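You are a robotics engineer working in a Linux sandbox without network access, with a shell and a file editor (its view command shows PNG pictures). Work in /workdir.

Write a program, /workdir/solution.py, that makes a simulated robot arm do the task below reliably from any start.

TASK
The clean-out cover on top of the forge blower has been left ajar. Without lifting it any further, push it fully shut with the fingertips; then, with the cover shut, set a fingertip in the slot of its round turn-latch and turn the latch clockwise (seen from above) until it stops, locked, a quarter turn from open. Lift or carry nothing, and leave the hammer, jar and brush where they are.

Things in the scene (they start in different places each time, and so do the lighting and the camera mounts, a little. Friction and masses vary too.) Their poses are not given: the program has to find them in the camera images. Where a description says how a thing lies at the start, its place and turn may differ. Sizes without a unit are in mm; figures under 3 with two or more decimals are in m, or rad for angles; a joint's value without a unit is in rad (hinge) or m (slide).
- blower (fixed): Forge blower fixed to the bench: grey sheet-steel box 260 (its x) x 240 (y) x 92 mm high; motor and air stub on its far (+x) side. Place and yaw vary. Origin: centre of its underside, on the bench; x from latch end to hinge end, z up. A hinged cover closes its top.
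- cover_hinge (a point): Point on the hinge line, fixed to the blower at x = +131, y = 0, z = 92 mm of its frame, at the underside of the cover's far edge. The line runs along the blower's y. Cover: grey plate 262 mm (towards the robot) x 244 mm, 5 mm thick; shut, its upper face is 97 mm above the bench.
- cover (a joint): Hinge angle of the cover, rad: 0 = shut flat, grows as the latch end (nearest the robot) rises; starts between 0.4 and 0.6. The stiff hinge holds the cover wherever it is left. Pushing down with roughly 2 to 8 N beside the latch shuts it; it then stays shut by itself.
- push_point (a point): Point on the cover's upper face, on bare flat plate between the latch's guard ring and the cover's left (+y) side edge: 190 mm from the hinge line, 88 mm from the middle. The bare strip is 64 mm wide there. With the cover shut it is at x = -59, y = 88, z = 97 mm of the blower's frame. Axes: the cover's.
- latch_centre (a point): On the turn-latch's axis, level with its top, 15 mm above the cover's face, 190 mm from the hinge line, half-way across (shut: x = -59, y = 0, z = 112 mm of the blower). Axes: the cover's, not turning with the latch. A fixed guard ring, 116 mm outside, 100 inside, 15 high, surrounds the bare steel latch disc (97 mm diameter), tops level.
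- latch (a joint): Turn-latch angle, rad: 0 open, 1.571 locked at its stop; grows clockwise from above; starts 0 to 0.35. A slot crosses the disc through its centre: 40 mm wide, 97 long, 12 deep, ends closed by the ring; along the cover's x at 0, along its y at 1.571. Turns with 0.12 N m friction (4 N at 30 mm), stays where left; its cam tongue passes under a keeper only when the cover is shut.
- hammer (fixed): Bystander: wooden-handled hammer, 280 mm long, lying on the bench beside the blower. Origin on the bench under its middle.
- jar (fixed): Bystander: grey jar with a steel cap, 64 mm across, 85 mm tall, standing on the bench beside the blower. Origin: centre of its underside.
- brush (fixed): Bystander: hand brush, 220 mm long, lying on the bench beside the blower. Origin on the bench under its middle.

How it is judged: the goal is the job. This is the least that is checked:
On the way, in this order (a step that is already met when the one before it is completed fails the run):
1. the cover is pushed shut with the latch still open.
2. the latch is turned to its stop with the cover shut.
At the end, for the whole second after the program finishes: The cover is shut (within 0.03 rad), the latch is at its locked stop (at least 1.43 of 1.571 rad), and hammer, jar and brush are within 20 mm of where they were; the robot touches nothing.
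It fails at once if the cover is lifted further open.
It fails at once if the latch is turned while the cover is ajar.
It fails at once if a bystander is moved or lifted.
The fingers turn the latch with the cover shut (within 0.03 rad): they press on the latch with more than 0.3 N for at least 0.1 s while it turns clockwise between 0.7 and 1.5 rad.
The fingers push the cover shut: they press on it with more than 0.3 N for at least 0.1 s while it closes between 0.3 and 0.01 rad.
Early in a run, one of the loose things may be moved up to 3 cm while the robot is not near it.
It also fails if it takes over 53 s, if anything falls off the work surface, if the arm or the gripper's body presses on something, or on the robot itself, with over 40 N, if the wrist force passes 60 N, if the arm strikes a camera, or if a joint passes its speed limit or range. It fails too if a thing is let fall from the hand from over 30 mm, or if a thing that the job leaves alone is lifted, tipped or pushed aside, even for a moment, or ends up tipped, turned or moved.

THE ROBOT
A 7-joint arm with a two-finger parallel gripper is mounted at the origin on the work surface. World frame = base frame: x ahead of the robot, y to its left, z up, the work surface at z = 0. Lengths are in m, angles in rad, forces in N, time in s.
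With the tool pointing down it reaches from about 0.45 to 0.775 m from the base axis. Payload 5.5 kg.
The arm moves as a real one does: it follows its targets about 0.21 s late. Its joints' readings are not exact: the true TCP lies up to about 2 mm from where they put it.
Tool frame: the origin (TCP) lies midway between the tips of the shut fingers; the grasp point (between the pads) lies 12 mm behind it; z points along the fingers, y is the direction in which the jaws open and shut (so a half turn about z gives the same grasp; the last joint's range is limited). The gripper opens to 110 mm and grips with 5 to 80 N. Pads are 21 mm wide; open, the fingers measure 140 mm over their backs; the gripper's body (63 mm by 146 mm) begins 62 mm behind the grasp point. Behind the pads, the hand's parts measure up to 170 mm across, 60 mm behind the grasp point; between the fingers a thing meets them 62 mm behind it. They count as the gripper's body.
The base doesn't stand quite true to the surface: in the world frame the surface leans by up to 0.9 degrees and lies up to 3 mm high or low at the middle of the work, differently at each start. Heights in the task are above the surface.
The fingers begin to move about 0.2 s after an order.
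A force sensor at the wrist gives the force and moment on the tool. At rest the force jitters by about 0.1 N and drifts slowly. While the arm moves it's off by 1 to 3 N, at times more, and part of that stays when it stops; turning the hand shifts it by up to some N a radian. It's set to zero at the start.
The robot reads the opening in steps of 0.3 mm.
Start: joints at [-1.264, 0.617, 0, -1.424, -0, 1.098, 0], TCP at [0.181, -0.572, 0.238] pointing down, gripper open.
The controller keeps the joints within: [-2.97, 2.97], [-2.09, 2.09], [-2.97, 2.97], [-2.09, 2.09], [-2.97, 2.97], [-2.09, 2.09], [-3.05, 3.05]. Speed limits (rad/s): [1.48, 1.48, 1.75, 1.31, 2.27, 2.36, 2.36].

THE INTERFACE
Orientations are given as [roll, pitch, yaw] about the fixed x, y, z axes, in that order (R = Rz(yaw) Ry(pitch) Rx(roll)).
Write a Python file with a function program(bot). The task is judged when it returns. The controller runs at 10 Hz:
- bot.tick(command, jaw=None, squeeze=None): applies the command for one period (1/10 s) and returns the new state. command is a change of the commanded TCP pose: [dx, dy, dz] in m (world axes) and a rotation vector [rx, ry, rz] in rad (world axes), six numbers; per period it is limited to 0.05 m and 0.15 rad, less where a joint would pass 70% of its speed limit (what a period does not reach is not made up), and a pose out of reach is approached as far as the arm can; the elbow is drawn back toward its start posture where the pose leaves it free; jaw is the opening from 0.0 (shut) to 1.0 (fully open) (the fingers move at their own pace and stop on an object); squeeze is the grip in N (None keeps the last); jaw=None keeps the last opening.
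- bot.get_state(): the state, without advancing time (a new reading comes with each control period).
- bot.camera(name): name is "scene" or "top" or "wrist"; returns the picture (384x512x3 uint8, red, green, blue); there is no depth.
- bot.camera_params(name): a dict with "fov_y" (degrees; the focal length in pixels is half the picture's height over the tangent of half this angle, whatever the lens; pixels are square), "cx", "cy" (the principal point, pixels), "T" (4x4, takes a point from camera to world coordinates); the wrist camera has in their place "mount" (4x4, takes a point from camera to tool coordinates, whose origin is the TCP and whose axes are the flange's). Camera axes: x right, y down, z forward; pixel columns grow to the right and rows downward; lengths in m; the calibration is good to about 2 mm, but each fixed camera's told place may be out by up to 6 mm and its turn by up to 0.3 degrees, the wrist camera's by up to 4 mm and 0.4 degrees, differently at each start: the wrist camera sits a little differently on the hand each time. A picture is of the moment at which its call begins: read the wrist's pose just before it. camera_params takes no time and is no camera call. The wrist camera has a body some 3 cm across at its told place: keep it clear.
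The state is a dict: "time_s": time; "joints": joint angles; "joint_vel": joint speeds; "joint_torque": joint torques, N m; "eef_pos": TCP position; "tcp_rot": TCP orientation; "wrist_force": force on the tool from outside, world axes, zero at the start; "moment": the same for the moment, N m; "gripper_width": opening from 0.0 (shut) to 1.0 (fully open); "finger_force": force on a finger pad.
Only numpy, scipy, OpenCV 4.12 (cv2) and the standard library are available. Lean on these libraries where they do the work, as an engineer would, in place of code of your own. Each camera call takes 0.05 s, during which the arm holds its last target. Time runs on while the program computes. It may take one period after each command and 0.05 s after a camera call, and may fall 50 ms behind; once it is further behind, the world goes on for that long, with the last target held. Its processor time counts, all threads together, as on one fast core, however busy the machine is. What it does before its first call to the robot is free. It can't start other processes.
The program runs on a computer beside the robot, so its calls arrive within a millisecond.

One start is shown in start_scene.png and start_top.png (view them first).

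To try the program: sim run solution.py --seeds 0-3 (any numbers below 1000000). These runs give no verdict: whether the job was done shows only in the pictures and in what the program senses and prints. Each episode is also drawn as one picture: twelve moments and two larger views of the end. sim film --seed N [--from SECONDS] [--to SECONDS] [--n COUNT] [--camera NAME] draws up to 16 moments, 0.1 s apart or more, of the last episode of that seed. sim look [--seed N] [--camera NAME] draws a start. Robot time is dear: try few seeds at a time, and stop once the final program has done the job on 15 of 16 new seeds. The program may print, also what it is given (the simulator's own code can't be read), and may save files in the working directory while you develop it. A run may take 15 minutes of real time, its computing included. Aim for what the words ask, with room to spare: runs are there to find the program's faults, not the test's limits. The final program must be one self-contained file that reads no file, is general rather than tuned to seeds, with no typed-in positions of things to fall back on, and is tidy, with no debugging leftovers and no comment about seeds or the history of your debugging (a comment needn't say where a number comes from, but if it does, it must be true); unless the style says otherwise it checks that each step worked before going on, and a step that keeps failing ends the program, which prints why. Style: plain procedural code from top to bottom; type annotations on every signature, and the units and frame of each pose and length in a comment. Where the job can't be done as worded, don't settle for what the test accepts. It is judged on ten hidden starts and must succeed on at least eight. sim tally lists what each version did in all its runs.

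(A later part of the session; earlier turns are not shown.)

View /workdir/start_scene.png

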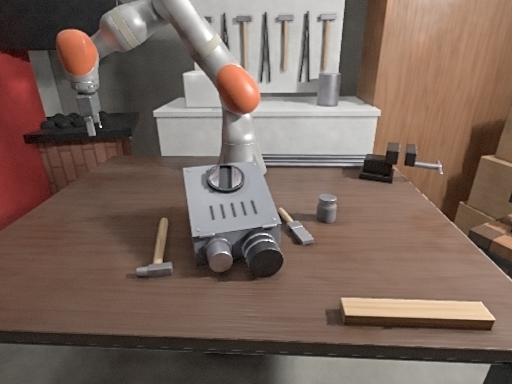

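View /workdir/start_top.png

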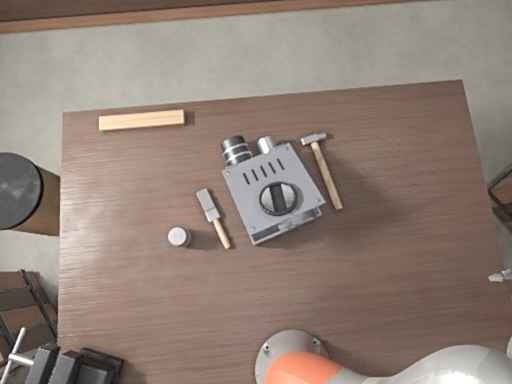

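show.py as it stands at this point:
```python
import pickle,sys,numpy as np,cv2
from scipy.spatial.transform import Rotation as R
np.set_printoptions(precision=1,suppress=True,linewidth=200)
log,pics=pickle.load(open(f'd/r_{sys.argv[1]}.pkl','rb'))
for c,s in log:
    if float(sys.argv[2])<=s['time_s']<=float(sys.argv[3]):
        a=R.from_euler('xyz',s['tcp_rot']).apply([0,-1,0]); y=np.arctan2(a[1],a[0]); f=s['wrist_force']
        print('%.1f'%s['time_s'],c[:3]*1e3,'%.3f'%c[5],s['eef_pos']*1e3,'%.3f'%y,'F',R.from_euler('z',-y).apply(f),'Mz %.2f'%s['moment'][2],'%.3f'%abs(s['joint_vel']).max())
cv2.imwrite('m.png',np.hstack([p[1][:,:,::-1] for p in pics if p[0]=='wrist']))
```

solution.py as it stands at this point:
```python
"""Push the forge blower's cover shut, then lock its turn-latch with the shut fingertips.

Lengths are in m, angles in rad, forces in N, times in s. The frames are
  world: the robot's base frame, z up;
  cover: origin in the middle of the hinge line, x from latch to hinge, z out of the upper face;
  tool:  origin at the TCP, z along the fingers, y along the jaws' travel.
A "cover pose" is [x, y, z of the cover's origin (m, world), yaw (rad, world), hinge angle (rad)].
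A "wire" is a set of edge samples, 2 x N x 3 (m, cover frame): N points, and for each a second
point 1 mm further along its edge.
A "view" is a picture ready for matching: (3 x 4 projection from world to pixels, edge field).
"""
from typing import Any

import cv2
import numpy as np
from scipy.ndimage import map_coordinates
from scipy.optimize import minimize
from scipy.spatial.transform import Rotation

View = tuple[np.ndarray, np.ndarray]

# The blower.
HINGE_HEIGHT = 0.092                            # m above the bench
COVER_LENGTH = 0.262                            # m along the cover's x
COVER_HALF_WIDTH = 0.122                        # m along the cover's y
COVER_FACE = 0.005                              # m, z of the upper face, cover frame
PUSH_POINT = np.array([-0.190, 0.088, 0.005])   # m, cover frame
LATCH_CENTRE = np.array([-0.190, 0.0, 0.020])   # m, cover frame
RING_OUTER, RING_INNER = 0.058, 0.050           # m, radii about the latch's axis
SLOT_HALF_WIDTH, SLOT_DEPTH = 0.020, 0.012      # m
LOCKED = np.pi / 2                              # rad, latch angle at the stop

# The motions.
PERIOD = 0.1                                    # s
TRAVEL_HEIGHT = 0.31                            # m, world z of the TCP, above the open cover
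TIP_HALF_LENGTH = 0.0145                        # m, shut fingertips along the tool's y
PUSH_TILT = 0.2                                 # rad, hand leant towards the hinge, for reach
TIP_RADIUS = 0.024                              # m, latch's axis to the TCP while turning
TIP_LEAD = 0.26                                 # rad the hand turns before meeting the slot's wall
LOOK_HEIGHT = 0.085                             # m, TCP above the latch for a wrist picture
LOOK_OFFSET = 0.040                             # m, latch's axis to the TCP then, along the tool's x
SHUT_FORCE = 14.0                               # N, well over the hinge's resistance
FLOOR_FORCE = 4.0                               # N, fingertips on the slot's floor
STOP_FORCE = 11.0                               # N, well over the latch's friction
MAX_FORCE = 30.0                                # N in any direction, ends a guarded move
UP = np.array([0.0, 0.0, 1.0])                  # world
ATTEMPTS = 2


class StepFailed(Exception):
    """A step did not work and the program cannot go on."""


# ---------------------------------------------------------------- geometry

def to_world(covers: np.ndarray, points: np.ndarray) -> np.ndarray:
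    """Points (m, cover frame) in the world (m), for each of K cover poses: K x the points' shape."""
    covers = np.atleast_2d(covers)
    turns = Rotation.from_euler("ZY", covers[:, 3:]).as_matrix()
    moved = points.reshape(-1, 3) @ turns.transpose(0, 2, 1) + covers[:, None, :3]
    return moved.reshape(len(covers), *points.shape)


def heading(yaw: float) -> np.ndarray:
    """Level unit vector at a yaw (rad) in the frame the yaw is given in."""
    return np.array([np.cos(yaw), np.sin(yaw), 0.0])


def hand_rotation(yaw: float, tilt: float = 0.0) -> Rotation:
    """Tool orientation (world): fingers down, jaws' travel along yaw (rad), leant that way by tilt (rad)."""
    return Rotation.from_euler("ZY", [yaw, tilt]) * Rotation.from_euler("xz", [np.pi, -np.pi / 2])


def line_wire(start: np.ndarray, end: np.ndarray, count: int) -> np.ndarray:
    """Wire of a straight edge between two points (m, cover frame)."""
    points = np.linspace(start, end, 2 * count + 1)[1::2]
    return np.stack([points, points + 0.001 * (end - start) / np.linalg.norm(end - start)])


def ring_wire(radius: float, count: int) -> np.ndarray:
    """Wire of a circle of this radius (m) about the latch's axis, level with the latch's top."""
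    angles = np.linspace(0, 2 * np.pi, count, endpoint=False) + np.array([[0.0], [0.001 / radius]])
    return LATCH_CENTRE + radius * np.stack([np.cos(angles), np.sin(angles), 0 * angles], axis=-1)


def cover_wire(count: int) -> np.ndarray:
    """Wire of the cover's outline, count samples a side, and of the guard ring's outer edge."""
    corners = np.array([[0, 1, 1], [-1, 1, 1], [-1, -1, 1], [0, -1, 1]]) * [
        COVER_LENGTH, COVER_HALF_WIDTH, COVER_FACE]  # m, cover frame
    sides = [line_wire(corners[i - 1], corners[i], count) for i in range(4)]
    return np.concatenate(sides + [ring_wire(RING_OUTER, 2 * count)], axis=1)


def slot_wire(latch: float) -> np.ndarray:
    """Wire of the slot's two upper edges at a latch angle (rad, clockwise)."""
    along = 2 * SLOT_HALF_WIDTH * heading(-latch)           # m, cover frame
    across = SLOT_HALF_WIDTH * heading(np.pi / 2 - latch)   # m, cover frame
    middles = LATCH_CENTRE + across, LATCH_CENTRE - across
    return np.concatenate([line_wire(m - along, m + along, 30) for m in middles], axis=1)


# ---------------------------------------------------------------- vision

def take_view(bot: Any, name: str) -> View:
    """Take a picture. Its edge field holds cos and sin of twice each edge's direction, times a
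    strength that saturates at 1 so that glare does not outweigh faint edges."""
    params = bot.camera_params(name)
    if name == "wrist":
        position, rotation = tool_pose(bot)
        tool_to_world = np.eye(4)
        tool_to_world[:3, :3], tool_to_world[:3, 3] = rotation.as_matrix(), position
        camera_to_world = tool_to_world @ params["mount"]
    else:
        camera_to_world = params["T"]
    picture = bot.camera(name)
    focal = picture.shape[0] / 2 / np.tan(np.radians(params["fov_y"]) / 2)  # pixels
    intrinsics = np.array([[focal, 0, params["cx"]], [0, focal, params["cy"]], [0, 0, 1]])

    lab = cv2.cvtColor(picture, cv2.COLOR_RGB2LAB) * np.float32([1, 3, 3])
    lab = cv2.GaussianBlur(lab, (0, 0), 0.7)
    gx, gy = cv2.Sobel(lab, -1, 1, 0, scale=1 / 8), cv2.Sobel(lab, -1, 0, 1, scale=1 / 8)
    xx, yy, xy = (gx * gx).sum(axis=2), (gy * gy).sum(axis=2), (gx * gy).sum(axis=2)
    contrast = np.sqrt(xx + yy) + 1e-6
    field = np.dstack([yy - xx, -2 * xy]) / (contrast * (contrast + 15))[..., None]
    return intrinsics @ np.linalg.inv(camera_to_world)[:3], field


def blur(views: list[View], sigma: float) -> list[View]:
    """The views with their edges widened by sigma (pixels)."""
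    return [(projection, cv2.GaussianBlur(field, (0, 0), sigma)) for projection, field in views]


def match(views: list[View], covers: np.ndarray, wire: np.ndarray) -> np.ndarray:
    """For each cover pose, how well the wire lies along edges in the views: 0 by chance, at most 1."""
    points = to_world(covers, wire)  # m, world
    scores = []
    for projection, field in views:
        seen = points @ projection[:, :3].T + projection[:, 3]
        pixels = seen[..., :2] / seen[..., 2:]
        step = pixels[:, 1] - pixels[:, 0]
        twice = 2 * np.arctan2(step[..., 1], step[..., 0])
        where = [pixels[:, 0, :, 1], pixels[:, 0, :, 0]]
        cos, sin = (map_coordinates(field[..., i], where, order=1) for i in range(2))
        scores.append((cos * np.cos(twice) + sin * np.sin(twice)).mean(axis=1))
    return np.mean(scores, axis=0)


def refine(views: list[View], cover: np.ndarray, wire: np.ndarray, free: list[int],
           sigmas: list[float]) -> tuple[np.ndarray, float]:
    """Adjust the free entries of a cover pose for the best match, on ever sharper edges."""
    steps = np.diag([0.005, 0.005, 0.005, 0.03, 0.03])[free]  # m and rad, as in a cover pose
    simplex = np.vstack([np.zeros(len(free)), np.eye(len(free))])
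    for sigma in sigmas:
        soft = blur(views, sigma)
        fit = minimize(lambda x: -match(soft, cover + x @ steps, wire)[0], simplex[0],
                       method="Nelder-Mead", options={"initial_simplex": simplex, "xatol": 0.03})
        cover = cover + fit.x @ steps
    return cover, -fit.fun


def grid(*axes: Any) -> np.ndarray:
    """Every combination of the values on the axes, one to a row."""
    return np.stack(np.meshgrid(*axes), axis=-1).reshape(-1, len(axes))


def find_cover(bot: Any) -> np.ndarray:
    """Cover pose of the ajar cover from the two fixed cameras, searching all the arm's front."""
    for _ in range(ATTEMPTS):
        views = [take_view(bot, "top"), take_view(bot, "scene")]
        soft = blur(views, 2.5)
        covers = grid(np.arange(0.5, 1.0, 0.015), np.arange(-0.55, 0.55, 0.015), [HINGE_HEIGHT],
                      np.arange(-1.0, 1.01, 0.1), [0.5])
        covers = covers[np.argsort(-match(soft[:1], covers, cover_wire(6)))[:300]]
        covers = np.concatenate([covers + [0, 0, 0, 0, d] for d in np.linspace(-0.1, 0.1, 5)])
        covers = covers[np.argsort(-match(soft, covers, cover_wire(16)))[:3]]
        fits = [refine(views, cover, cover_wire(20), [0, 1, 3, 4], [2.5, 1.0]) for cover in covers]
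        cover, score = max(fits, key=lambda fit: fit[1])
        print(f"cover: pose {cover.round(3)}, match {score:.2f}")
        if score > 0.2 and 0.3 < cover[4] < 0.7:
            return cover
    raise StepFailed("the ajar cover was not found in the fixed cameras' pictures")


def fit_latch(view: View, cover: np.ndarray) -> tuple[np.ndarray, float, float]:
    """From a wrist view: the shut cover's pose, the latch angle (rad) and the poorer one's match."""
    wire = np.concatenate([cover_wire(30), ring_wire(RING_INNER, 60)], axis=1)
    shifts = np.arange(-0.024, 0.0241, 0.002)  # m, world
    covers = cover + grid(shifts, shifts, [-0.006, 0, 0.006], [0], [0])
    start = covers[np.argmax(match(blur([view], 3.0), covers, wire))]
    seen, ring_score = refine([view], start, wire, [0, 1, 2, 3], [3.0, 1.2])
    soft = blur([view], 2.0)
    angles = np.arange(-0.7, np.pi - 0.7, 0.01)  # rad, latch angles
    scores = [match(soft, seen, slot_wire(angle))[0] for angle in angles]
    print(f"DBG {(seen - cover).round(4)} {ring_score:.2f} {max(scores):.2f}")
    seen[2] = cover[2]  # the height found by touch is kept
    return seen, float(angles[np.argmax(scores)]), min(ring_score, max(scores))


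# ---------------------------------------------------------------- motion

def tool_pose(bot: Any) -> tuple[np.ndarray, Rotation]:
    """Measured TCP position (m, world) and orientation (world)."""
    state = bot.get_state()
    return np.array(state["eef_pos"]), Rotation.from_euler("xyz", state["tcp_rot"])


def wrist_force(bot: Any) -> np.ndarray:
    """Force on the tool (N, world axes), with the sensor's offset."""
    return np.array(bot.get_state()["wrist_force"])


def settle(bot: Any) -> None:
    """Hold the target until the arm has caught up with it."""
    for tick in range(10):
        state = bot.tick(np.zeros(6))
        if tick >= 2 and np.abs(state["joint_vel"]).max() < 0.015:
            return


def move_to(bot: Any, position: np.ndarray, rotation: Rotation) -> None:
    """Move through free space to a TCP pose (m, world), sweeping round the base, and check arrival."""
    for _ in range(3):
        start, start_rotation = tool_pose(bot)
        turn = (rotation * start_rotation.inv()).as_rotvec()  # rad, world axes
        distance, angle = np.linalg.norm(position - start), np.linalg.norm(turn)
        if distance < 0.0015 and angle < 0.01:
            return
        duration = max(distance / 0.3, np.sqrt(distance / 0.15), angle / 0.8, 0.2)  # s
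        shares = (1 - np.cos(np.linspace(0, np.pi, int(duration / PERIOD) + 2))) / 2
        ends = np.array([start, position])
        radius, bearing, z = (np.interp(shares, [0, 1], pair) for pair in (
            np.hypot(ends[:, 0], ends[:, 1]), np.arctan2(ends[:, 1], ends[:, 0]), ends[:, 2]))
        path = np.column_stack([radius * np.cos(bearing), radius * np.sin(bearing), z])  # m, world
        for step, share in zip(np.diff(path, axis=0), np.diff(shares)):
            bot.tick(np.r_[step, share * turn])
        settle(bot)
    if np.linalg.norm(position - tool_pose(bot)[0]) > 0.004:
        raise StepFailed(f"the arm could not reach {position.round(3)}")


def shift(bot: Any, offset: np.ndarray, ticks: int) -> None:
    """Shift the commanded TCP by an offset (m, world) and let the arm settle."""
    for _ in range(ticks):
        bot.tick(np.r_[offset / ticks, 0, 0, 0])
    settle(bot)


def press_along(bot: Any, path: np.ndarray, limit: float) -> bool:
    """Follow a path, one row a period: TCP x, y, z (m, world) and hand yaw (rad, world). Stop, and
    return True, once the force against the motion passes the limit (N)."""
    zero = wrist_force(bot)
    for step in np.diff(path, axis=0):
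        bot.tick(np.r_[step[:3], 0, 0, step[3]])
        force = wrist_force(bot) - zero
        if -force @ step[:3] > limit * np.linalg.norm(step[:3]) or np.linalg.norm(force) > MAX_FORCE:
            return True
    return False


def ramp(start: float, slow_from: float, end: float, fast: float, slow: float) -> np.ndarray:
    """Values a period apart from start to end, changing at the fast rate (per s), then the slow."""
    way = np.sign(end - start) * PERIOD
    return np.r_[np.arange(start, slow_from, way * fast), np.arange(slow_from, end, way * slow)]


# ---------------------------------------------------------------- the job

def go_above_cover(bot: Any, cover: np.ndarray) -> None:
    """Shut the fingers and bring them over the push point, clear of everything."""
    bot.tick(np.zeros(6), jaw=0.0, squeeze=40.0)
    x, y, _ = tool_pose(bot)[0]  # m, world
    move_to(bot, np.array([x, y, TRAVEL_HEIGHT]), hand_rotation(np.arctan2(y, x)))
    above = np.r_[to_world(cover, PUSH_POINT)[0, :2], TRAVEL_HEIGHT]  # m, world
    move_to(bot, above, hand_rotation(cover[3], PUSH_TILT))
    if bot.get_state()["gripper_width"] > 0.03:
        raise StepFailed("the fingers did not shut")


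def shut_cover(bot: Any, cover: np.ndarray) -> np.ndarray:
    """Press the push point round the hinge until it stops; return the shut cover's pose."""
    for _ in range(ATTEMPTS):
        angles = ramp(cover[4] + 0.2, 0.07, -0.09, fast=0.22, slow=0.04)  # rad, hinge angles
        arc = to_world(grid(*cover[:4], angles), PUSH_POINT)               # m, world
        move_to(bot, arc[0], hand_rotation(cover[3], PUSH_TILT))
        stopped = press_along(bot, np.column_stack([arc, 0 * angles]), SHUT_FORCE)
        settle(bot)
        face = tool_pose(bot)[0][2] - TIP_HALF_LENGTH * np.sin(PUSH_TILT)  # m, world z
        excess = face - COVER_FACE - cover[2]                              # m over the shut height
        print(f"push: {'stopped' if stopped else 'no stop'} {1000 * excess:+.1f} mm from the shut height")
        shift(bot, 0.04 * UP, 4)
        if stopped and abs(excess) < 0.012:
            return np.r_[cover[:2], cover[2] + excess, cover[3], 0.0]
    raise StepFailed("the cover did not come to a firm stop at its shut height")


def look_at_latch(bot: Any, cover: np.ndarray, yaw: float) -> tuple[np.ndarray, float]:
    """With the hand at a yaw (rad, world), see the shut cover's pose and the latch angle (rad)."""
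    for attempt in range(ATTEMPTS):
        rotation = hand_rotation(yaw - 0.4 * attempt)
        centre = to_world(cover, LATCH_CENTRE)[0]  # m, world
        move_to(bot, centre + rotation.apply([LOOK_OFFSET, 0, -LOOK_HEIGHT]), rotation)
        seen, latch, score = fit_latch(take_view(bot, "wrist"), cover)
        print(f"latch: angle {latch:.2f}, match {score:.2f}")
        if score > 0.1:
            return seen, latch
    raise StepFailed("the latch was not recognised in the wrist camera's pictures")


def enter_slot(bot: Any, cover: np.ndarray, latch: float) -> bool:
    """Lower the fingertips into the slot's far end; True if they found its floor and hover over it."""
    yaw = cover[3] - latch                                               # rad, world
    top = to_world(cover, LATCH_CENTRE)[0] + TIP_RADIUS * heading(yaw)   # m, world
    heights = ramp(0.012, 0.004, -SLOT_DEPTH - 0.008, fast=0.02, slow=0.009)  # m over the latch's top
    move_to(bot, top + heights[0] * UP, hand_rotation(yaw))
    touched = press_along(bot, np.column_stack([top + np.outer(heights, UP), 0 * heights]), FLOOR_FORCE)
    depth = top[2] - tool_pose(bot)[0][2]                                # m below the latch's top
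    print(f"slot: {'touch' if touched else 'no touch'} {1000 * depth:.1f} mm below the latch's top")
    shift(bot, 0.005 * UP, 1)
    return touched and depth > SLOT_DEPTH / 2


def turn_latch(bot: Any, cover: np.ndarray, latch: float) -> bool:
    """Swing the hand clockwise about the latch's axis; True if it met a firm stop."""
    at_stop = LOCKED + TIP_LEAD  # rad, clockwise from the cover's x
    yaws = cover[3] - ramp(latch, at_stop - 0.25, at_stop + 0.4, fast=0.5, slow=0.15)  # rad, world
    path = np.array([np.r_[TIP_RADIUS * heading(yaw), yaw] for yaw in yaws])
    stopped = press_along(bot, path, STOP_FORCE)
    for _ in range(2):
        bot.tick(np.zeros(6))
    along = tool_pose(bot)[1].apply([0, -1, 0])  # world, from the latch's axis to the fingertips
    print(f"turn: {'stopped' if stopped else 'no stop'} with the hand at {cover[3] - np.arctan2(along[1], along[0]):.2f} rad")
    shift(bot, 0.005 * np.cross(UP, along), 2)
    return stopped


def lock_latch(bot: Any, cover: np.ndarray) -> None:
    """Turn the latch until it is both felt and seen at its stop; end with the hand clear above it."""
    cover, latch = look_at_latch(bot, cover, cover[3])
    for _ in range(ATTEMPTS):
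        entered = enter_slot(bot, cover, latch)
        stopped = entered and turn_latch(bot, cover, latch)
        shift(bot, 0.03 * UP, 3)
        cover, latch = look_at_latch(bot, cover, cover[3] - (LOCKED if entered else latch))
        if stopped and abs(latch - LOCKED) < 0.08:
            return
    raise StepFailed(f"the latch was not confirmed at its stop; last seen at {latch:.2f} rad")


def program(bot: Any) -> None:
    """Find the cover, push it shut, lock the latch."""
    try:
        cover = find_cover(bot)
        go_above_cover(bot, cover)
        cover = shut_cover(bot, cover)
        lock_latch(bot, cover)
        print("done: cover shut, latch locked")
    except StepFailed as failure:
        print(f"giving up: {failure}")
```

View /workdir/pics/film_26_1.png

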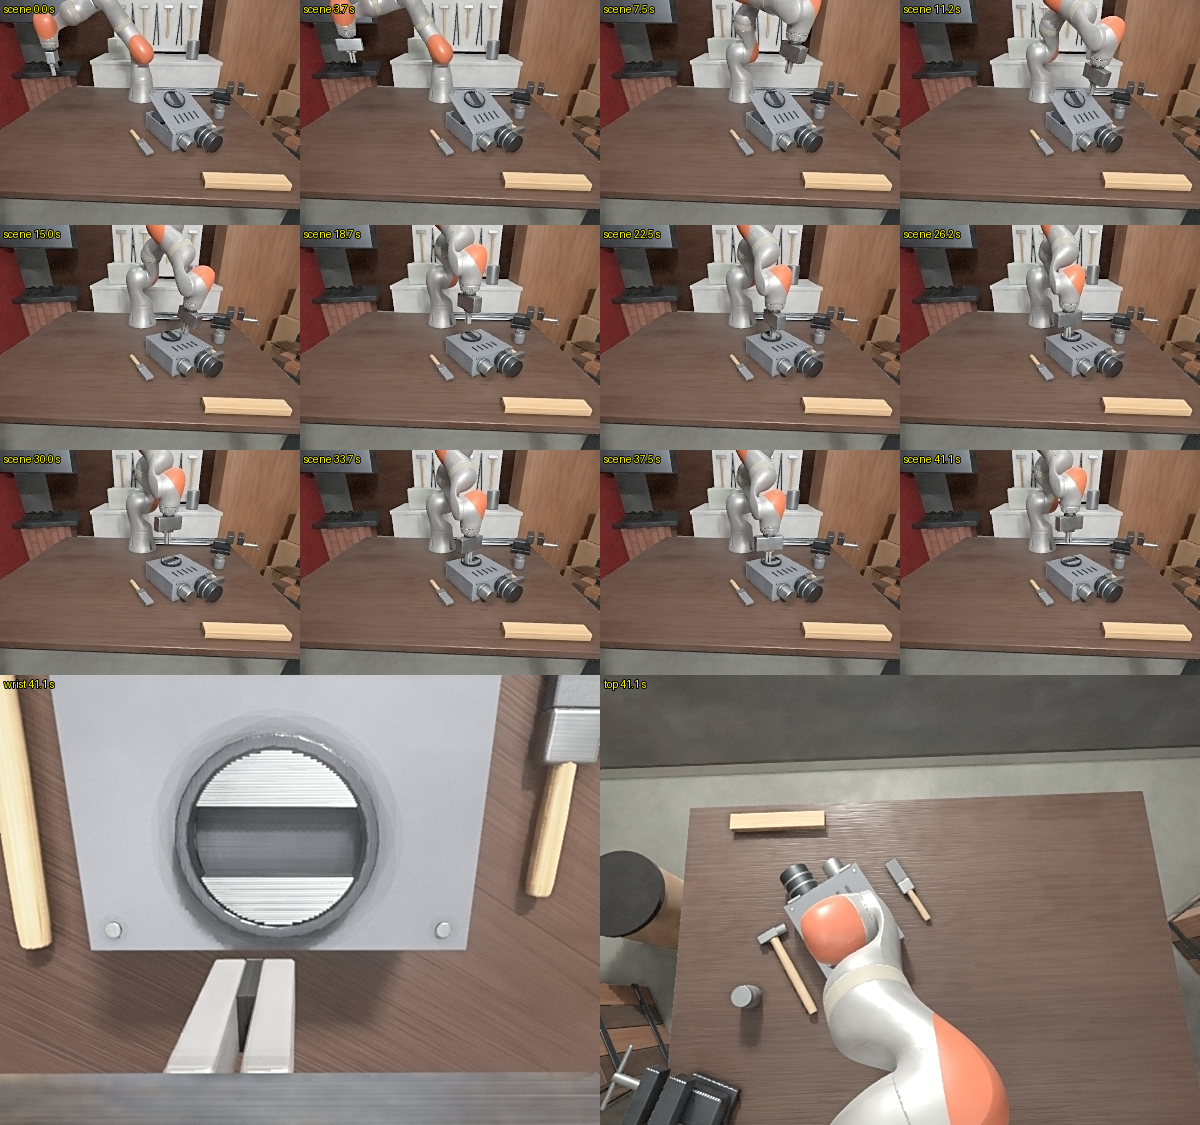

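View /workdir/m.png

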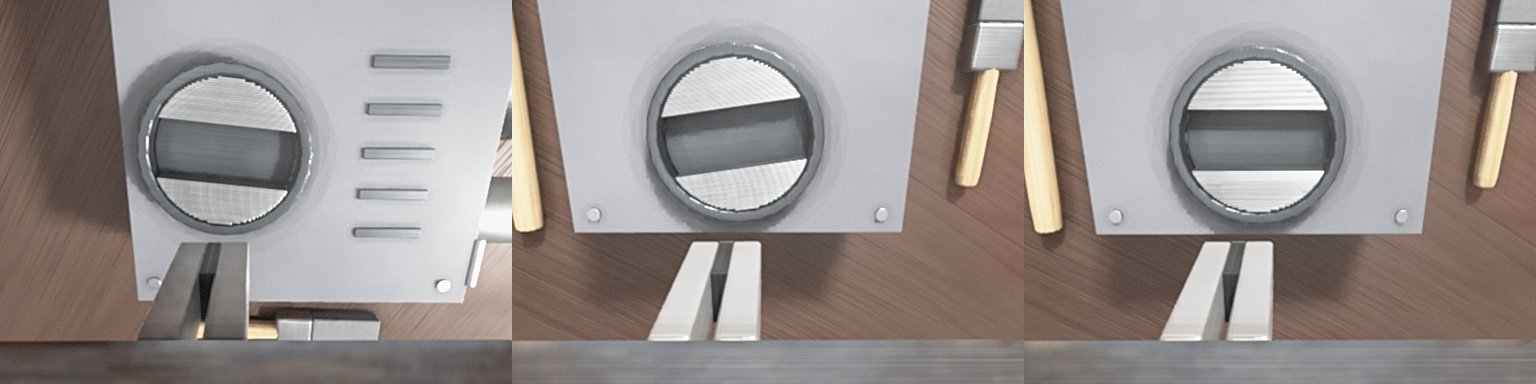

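```bash
cd /workdir; python3 show.py 310849 33.8 38 | cut -c1-120
python3 - <<'E'
s=open('solution.py').read()
a=s.index('# The motions.'); b=s.index('class StepFailed')
s=s[:a]+'''# The motions.
PERIOD = 0.1                                    # s
TRAVEL_HEIGHT = 0.31                            # m, world z of the TCP, above the open cover
PAD_HALF_WIDTH = 0.0105                         # m along the tool's x
PUSH_TILT = 0.2                                 # rad, hand leant towards the hinge, for reach
TIP_RADIUS = 0.024                              # m, latch's axis to the TCP while turning
TIP_DEPTH = 0.008                               # m, TCP below the latch's top while turning
TIP_LEAD = 0.26                                 # rad the hand turns before meeting the slot's wall
LOOK_FROM = np.array([0.040, 0.0, -0.085])      # m, tool axes, latch's centre to the TCP for a picture
TOUCH_FORCE = 4.0                               # N, an unwanted touch in free air
STOP_FORCE = 8.0                                # N more than while sliding: a firm stop
JAM_FORCE = 20.0                                # N in any direction, ends every guarded move
UP = np.array([0.0, 0.0, 1.0])                  # world
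ATTEMPTS = 2


'''+s[b:]
s=s.replace('''PUSH_POINT = np.array([-0.190, 0.088, 0.005])   # m, cover frame''','''PUSH_POINT = np.array([-0.190, 0.092, 0.005])   # m, cover frame, on the bare strip, clear of the ring''')
s=s.replace("SLOT_HALF_WIDTH, SLOT_DEPTH = 0.020, 0.012      # m","SLOT_HALF_WIDTH = 0.020                         # m")
a=s.index('def hand_rotation'); b=s.index('def line_wire')
s=s[:a]+'''def hand_rotation(yaw: float) -> Rotation:
    """Tool orientation (world) with the fingers down and the tool's -y along a yaw (rad, world)."""
    return Rotation.from_euler("xz", [np.pi, yaw - np.pi / 2])


def push_rotation(cover: np.ndarray) -> Rotation:
    """Tool orientation (world) for the push: jaws' travel along the hinge, hand leant towards it."""
    lean = Rotation.from_rotvec(PUSH_TILT * heading(cover[3] + np.pi / 2))
    return lean * hand_rotation(cover[3] - np.pi / 2)


'''+s[b:]
a=s.index('def fit_latch')
s=s[:a]+'''def fit_latch(view: View, cover: np.ndarray) -> tuple[np.ndarray, float, float]:
    """From a wrist view: the shut cover's pose, the latch angle (rad) and the poorer one's match."""
    wire = np.concatenate([cover_wire(30), ring_wire(RING_INNER, 60)], axis=1)
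    shifts = np.arange(-0.024, 0.0241, 0.002)  # m, world
    covers = cover + grid(shifts, shifts, [-0.006, 0, 0.006], [0], [0])
    start = covers[np.argmax(match(blur([view], 3.0), covers, wire))]
    seen, cover_score = refine([view], start, wire, [0, 1, 2, 3], [3.0, 1.2])
    soft = blur([view], 2.0)
    angles = np.arange(-0.7, np.pi - 0.7, 0.01)  # rad, latch angles
    scores = [match(soft, seen, slot_wire(angle))[0] for angle in angles]
    return seen, float(angles[np.argmax(scores)]), min(cover_score, max(scores))


# ---------------------------------------------------------------- motion

def tool_pose(bot: Any) -> tuple[np.ndarray, Rotation]:
    """Measured TCP position (m, world) and orientation (world)."""
    state = bot.get_state()
    return np.array(state["eef_pos"]), Rotation.from_euler("xyz", state["tcp_rot"])


def wrist_force(bot: Any) -> np.ndarray:
    """Force on the tool (N, world axes), with the sensor's offset."""
    return np.array(bot.get_state()["wrist_force"])


def settle(bot: Any) -> None:
    """Hold the target until the tool has caught up with it."""
    for tick in range(12):
        position, rotation = tool_pose(bot)
        bot.tick(np.zeros(6))
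        new_position, new_rotation = tool_pose(bot)
        moved, turned = np.linalg.norm(new_position - position), (new_rotation * rotation.inv()).magnitude()
        if tick >= 1 and moved < 0.0003 and turned < 0.002:
            return


def move_to(bot: Any, position: np.ndarray, rotation: Rotation) -> None:
    """Move through free space to a TCP pose (m, world), sweeping round the base, and check arrival."""
    for corrections_left in (2, 1, 0, -1):
        start, start_rotation = tool_pose(bot)
        turn = (rotation * start_rotation.inv()).as_rotvec()  # rad, world axes
        distance, angle = np.linalg.norm(position - start), np.linalg.norm(turn)
        if distance < 0.0015 and angle < 0.01:
            return
        if corrections_left < 0:
            raise StepFailed(f"the arm could not reach {position.round(3)}")
        duration = max(distance / 0.26, np.sqrt(distance / 0.15), angle / 0.85, 0.2)  # s
        shares = (1 - np.cos(np.linspace(0, np.pi, int(duration / PERIOD) + 2))) / 2
        x, y, z = np.column_stack([start, position])
        radius, bearing, height = (np.interp(shares, [0, 1], ends)
                                   for ends in (np.hypot(x, y), np.arctan2(y, x), z))
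        path = np.column_stack([radius * np.cos(bearing), radius * np.sin(bearing), height])  # m, world
        for step, share in zip(np.diff(path, axis=0), np.diff(shares)):
            bot.tick(np.r_[step, share * turn])
        settle(bot)


def shift(bot: Any, offset: np.ndarray, ticks: int) -> None:
    """Shift the commanded TCP by an offset (m, world) over some periods."""
    for _ in range(ticks):
        bot.tick(np.r_[offset / ticks, 0, 0, 0])


def ramp(start: float, end: float, rate: float) -> np.ndarray:
    """Values a period apart from start to end, changing by no more than the rate (per s)."""
    return np.linspace(start, end, int(np.ceil(abs(end - start) / rate / PERIOD)) + 1)


def guarded_move(bot: Any, path: np.ndarray, limit: float, spin: float = 0.0) -> bool:
    """Make the steps between TCP positions (m, world), one a period, each with a spin (rad) about
    the world's z. Break off, returning True, once the force against the motion has risen by the
    limit (N). The arm is stiff and still has its lag to make up then, so back off at once."""
    zero = wrist_force(bot)
    for step in np.diff(path, axis=0):
        bot.tick(np.r_[step, 0, 0, spin])
        force = wrist_force(bot) - zero
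        if -force @ step > limit * np.linalg.norm(step) or np.linalg.norm(force) > JAM_FORCE:
            return True
    return False


# ---------------------------------------------------------------- the job

def go_above_cover(bot: Any, cover: np.ndarray) -> None:
    """Shut the fingers and bring them over the push point, clear of everything."""
    bot.tick(np.zeros(6), jaw=0.0, squeeze=40.0)
    position, rotation = tool_pose(bot)
    move_to(bot, np.r_[position[:2], TRAVEL_HEIGHT], rotation)
    move_to(bot, np.r_[to_world(cover, PUSH_POINT)[0, :2], TRAVEL_HEIGHT], push_rotation(cover))
    if bot.get_state()["gripper_width"] > 0.03:
        raise StepFailed("the fingers did not shut")


def push_arc(cover: np.ndarray, start: float, end: float, rate: float) -> np.ndarray:
    """The push point's path (m, world) between two hinge angles (rad) at a rate (rad/s)."""
    return to_world(grid(*cover[:4], ramp(start, end, rate)), PUSH_POINT)


def shut_cover(bot: Any, cover: np.ndarray) -> np.ndarray:
    """Press the push point round the hinge until it stops; return the shut cover's pose."""
    approach = push_arc(cover, cover[4] + 0.2, 0.065, 0.22)  # m, world
    creep = push_arc(cover, 0.065, -0.07, 0.022)             # m, world
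    for _ in range(ATTEMPTS):
        move_to(bot, approach[0], push_rotation(cover))
        stopped = guarded_move(bot, approach, JAM_FORCE) or guarded_move(bot, creep, STOP_FORCE)
        face = tool_pose(bot)[0][2] - PAD_HALF_WIDTH * np.sin(PUSH_TILT)  # m, world z
        excess = face - COVER_FACE - cover[2]                             # m over the shut height
        shift(bot, 0.04 * UP, 4)
        settle(bot)
        print(f"push: {'firm' if stopped else 'no'} stop, {1000 * excess:+.1f} mm from the shut height")
        if stopped and abs(excess) < 0.011:
            return np.r_[cover[:2], cover[2] + excess, cover[3], 0.0]
    raise StepFailed("the cover did not come to a firm stop at its shut height")


def look_at_latch(bot: Any, cover: np.ndarray, yaw: float) -> tuple[np.ndarray, float]:
    """With the hand at a yaw (rad, world), see the shut cover's pose and the latch angle (rad)."""
    rotation = hand_rotation(yaw)
    for attempt in range(ATTEMPTS):
        position = to_world(cover, LATCH_CENTRE)[0] + rotation.apply(LOOK_FROM)  # m, world
        move_to(bot, position + 0.04 * attempt * UP, rotation)
        seen, latch, score = fit_latch(take_view(bot, "wrist"), cover)
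        print(f"latch: angle {latch:.2f} rad, match {score:.2f}")
        print(f"DBG {(seen - cover).round(4)}")
        if score > 0.12:
            return seen, latch
    raise StepFailed("the latch was not recognised in the wrist camera's pictures")


def locate_latch(bot: Any, cover: np.ndarray) -> tuple[np.ndarray, float]:
    """The shut cover's pose and the latch angle (rad), from two looks a quarter turn apart. The
    wrist camera's mounting error turns with the hand, so the pair cancels it."""
    first, first_latch = look_at_latch(bot, cover, cover[3] - np.pi / 2)
    second, latch = look_at_latch(bot, cover, cover[3])
    a, b = to_world(np.array([first, second]), LATCH_CENTRE)  # m, world
    if np.linalg.norm(b - a) > 0.016 or abs(latch - first_latch) > 0.1:
        raise StepFailed("the two wrist pictures of the latch disagree")
    centre = (a + b + np.cross(UP, b - a)) / 2                # m, world
    yaw = (first[3] + second[3]) / 2                          # rad, world
    origin = centre - LATCH_CENTRE[0] * heading(yaw)          # m, world
    print(f"DBG err {(centre - b).round(4)} coarse {(centre - to_world(cover, LATCH_CENTRE)[0]).round(4)}")
    return np.r_[origin[:2], cover[2], yaw, 0.0], latch       # the height stays as found by touch


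def enter_slot(bot: Any, cover: np.ndarray, latch: float) -> bool:
    """Lower the fingertips into one end of the slot; True if they got there untouched."""
    yaw = cover[3] - latch                                               # rad, world
    top = to_world(cover, LATCH_CENTRE)[0] + TIP_RADIUS * heading(yaw)   # m, world
    path = top + np.outer(ramp(0.006, -TIP_DEPTH, 0.007), UP)            # m, world
    move_to(bot, top + 0.025 * UP, hand_rotation(yaw))
    move_to(bot, path[0], hand_rotation(yaw))
    touched = guarded_move(bot, path, TOUCH_FORCE)
    print(f"slot: {'touched on the way in' if touched else 'entered'}")
    return not touched


def swing(bot: Any, cover: np.ndarray, start: float, end: float, rate: float, limit: float) -> bool:
    """Guarded swing of the hand about the latch's axis between two angles (rad, clockwise from the
    cover's x) at a rate (rad/s); True if the force rose by the limit (N)."""
    yaws = cover[3] - ramp(start, end, rate)  # rad, world
    path = to_world(cover, LATCH_CENTRE) + [TIP_RADIUS * heading(yaw) for yaw in yaws]  # m, world
    return guarded_move(bot, path, limit, spin=yaws[1] - yaws[0])


def turn_latch(bot: Any, cover: np.ndarray, latch: float) -> bool:
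    """Turn the latch clockwise and ease off the slot's wall; True if it met a firm stop. The last
    part is slow and feels afresh, because turning the hand shifts the force sensor's zero."""
    at_stop = LOCKED + TIP_LEAD                      # rad, the hand's angle as the latch locks
    creep_from = max(at_stop - 0.2, latch + 0.02)    # rad
    stopped = (swing(bot, cover, latch, creep_from, 0.5, JAM_FORCE)
               or swing(bot, cover, creep_from, at_stop + 0.3, 0.11, STOP_FORCE))
    shift(bot, tool_pose(bot)[1].apply([-0.005, 0, 0]), 2)
    a = tool_pose(bot)[1].apply([0, -1, 0]); print(f"DBG hand {cover[3] - np.arctan2(a[1], a[0]):.2f}")
    print(f"turn: {'firm' if stopped else 'no'} stop")
    return stopped


def lock_latch(bot: Any, cover: np.ndarray, latch: float) -> None:
    """Turn the latch until it is both felt and seen at its stop; end with the hand clear above it."""
    for _ in range(ATTEMPTS):
        entered = enter_slot(bot, cover, latch)
        stopped = entered and turn_latch(bot, cover, latch)
        shift(bot, 0.03 * UP, 3)
        settle(bot)
        _, latch = look_at_latch(bot, cover, cover[3] - (LOCKED if entered else latch))
        if stopped and abs(latch - LOCKED) < 0.06:
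            return
    raise StepFailed(f"the latch was not confirmed at its stop; last seen at {latch:.2f} rad")


def program(bot: Any) -> None:
    """Find the cover, push it shut, lock the latch."""
    try:
        cover = find_cover(bot)
        go_above_cover(bot, cover)
        cover = shut_cover(bot, cover)
        cover, latch = locate_latch(bot, cover)
        lock_latch(bot, cover, latch)
        print("done: cover shut, latch locked")
    except StepFailed as failure:
        print(f"giving up: {failure}")
'''
open('solution.py','w').write(s)
E
python3 -c "
from solution import *
# sign checks
c=np.array([.5,.1,0]);e=np.array([.003,-.002,0]);a=c+hand_rotation(.3-np.pi/2).apply(e);b=c+hand_rotation(.3).apply(e);print((a+b+np.cross(UP,b-a))/2)
print(hand_rotation(0).apply([-1,0,0]),'should be +y (counter-clockwise)'); print(push_rotation(np.zeros(5)).as_matrix().round(2))"
```

```text
33.8 [0. 0. 0.] 0.000 [490.4 186.8 103.5] -0.889 F [-6.7  5.2  0.1] Mz -0.14 0.009
33.9 [-1.  -0.7  0. ] -0.050 [490.3 186.7 103.8] -0.892 F [-6.8  4.7  0.3] Mz -0.12 0.090
34.0 [-1.  -0.7  0. ] -0.050 [489.9 186.4 104. ] -0.913 F [-6.2  4.7 -0.1] Mz -0.12 0.242
34.1 [-1.  -0.6  0. ] -0.050 [489.2 185.9 104. ] -0.950 F [-7.1  4.5 -0.3] Mz -0.14 0.332
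34.2 [-0. -0.  0.] -0.001 [488.4 185.3 104. ] -0.990 F [-6.7  3.8 -0.3] Mz -0.14 0.285
34.3 [-0.3 -0.2  0. ] -0.015 [487.8 185.  104.1] -1.017 F [-6.4  3.9  0.2] Mz -0.13 0.183
34.4 [-0.3 -0.2  0. ] -0.015 [487.4 184.7 104.1] -1.037 F [-6.9  4.1 -0.5] Mz -0.13 0.150
34.5 [-0.3 -0.2  0. ] -0.015 [487.1 184.5 104.1] -1.053 F [-6.5  4.7  0.4] Mz -0.13 0.141
34.6 [-0.3 -0.2  0. ] -0.015 [486.8 184.4 104.1] -1.069 F [-6.9  4.1  0.6] Mz -0.13 0.136
34.7 [-0.3 -0.2  0. ] -0.015 [486.4 184.2 104.1] -1.084 F [-6.5  3.9 -0. ] Mz -0.13 0.133
34.8 [-0.3 -0.2  0. ] -0.015 [486.1 184.  104.1] -1.099 F [-6.5  4.1 -0.1] Mz -0.12 0.133
34.9 [-0.3 -0.2  0. ] -0.015 [486.1 183.9 104.1] -1.115 F [-5.3  7.3 -0.7] Mz -0.07 0.133
35.0 [-0.3 -0.1  0. ] -0.015 [485.8 183.8 104.1] -1.130 F [-5.5  6.7 -0.8] Mz -0.06 0.134
35.1 [-0.3 -0.1  0. ] -0.015 [485.4 183.6 104.1] -1.145 F [-6.   7.3 -0.6] Mz -0.08 0.134
35.2 [-0.3 -0.1  0. ] -0.015 [485.1 183.5 104.1] -1.160 F [-6.6  7.  -0.7] Mz -0.07 0.135
35.3 [-0.3 -0.1  0. ] -0.015 [484.8 183.4 104.1] -1.174 F [-6.7  7.9 -1.1] Mz -0.08 0.135
35.4 [-0.3 -0.1  0. ] -0.015 [484.5 183.3 104.2] -1.189 F [-8.   8.2 -0.8] Mz -0.07 0.137
35.5 [-0.3 -0.1  0. ] -0.015 [484.1 183.2 104.2] -1.204 F [-7.4  7.9 -0.5] Mz -0.08 0.135
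35.6 [-0.3 -0.1  0. ] -0.015 [483.8 183.1 104.2] -1.219 F [-8.   7.6 -0.8] Mz -0.08 0.138
35.7 [-0.3 -0.1  0. ] -0.015 [483.5 183.  104.2] -1.234 F [-8.6  7.9 -0.5] Mz -0.09 0.138
35.8 [-0.3 -0.1  0. ] -0.015 [483.2 182.9 104.2] -1.249 F [-8.5  9.6 -1. ] Mz -0.06 0.137
35.9 [-0.3 -0.1  0. ] -0.015 [483.2 182.8 104.3] -1.264 F [-7.6 13.1 -2.5] Mz 0.01 0.138
36.0 [-0.3 -0.1  0. ] -0.015 [483.2 182.8 104.3] -1.279 F [-6.1 17.1 -5. ] Mz 0.09 0.139
36.1 [0. 0. 0.] 0.000 [483.2 182.7 104.4] -1.293 F [-5.1 20.6 -6.9] Mz 0.14 0.112
36.2 [0. 0. 0.] 0.000 [483.3 182.6 104.4] -1.302 F [-4.2 23.1 -8.1] Mz 0.19 0.065
36.3 [ 2.4  0.7 -0. ] 0.000 [483.3 182.6 104.4] -1.306 F [-4.2 21.6 -7.7] Mz 0.17 0.039
36.4 [ 2.4  0.7 -0. ] 0.000 [483.7 182.7 104.3] -1.308 F [-3.8 12.4 -3.5] Mz 0.04 0.042
36.5 [0. 0. 0.] 0.000 [484.4 183.  104.1] -1.309 F [-6.4  2.9 -0.2] Mz -0.12 0.042
36.6 [0. 0. 0.] 0.000 [485.3 183.3 104.1] -1.309 F [-6.5  2.9 -0. ] Mz -0.11 0.026
36.7 [0. 0. 0.] 0.000 [485.8 183.4 104.1] -1.310 F [-6.3  3.1 -0. ] Mz -0.11 0.022
36.8 [0. 0. 0.] 0.000 [486.1 183.5 104.1] -1.310 F [-6.4  2.9 -0.2] Mz -0.11 0.019
36.9 [0. 0. 0.] 0.000 [486.2 183.5 104.1] -1.310 F [-6.3  2.7  0. ] Mz -0.12 0.020
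37.0 [0. 0. 0.] 0.000 [486.2 183.5 104.1] -1.310 F [-6.3  2.9  0.1] Mz -0.11 0.018
37.1 [0. 0. 0.] 0.000 [486.2 183.5 104.1] -1.310 F [-6.4  2.9  0.1] Mz -0.12 0.018
37.2 [0. 0. 0.] 0.000 [486.2 183.5 104.1] -1.310 F [-6.3  3.   0. ] Mz -0.11 0.018
37.3 [0. 0. 0.] 0.000 [486.3 183.5 104.1] -1.310 F [-6.4  2.9  0.1] Mz -0.12 0.017
37.4 [0. 0. 0.] 0.000 [486.3 183.5 104.1] -1.310 F [-6.4  3.   0.2] Mz -0.12 0.018
37.5 [ 0.  0. 10.] 0.000 [486.2 183.5 104.7] -1.310 F [-6.3  3.2 -0.8] Mz -0.11 0.043
37.6 [ 0.  0. 10.] 0.000 [486.2 183.5 108.8] -1.310 F [-7.2  3.5 -0.1] Mz -0.12 0.122
37.7 [ 0.  0. 10.] 0.000 [486.3 183.6 116.1] -1.310 F [-7.1  3.7 -0.8] Mz -0.11 0.166
37.8 [0. 0. 0.] 0.000 [486.4 183.6 124.3] -1.310 F [-6.5  2.9  1.2] Mz -0.12 0.140
37.9 [0. 0. 0.] 0.000 [486.4 183.6 129.6] -1.310 F [-6.6  3.   0.8] Mz -0.12 0.074
[ 5.0000000e-01  1.0000000e-01 -2.4492936e-19]
[-2.22044605e-16  1.00000000e+00  0.00000000e+00] should be +y (counter-clockwise)
[[-0.98 -0.   -0.2 ]
 [-0.    1.    0.  ]
 [ 0.2   0.   -0.98]]
```

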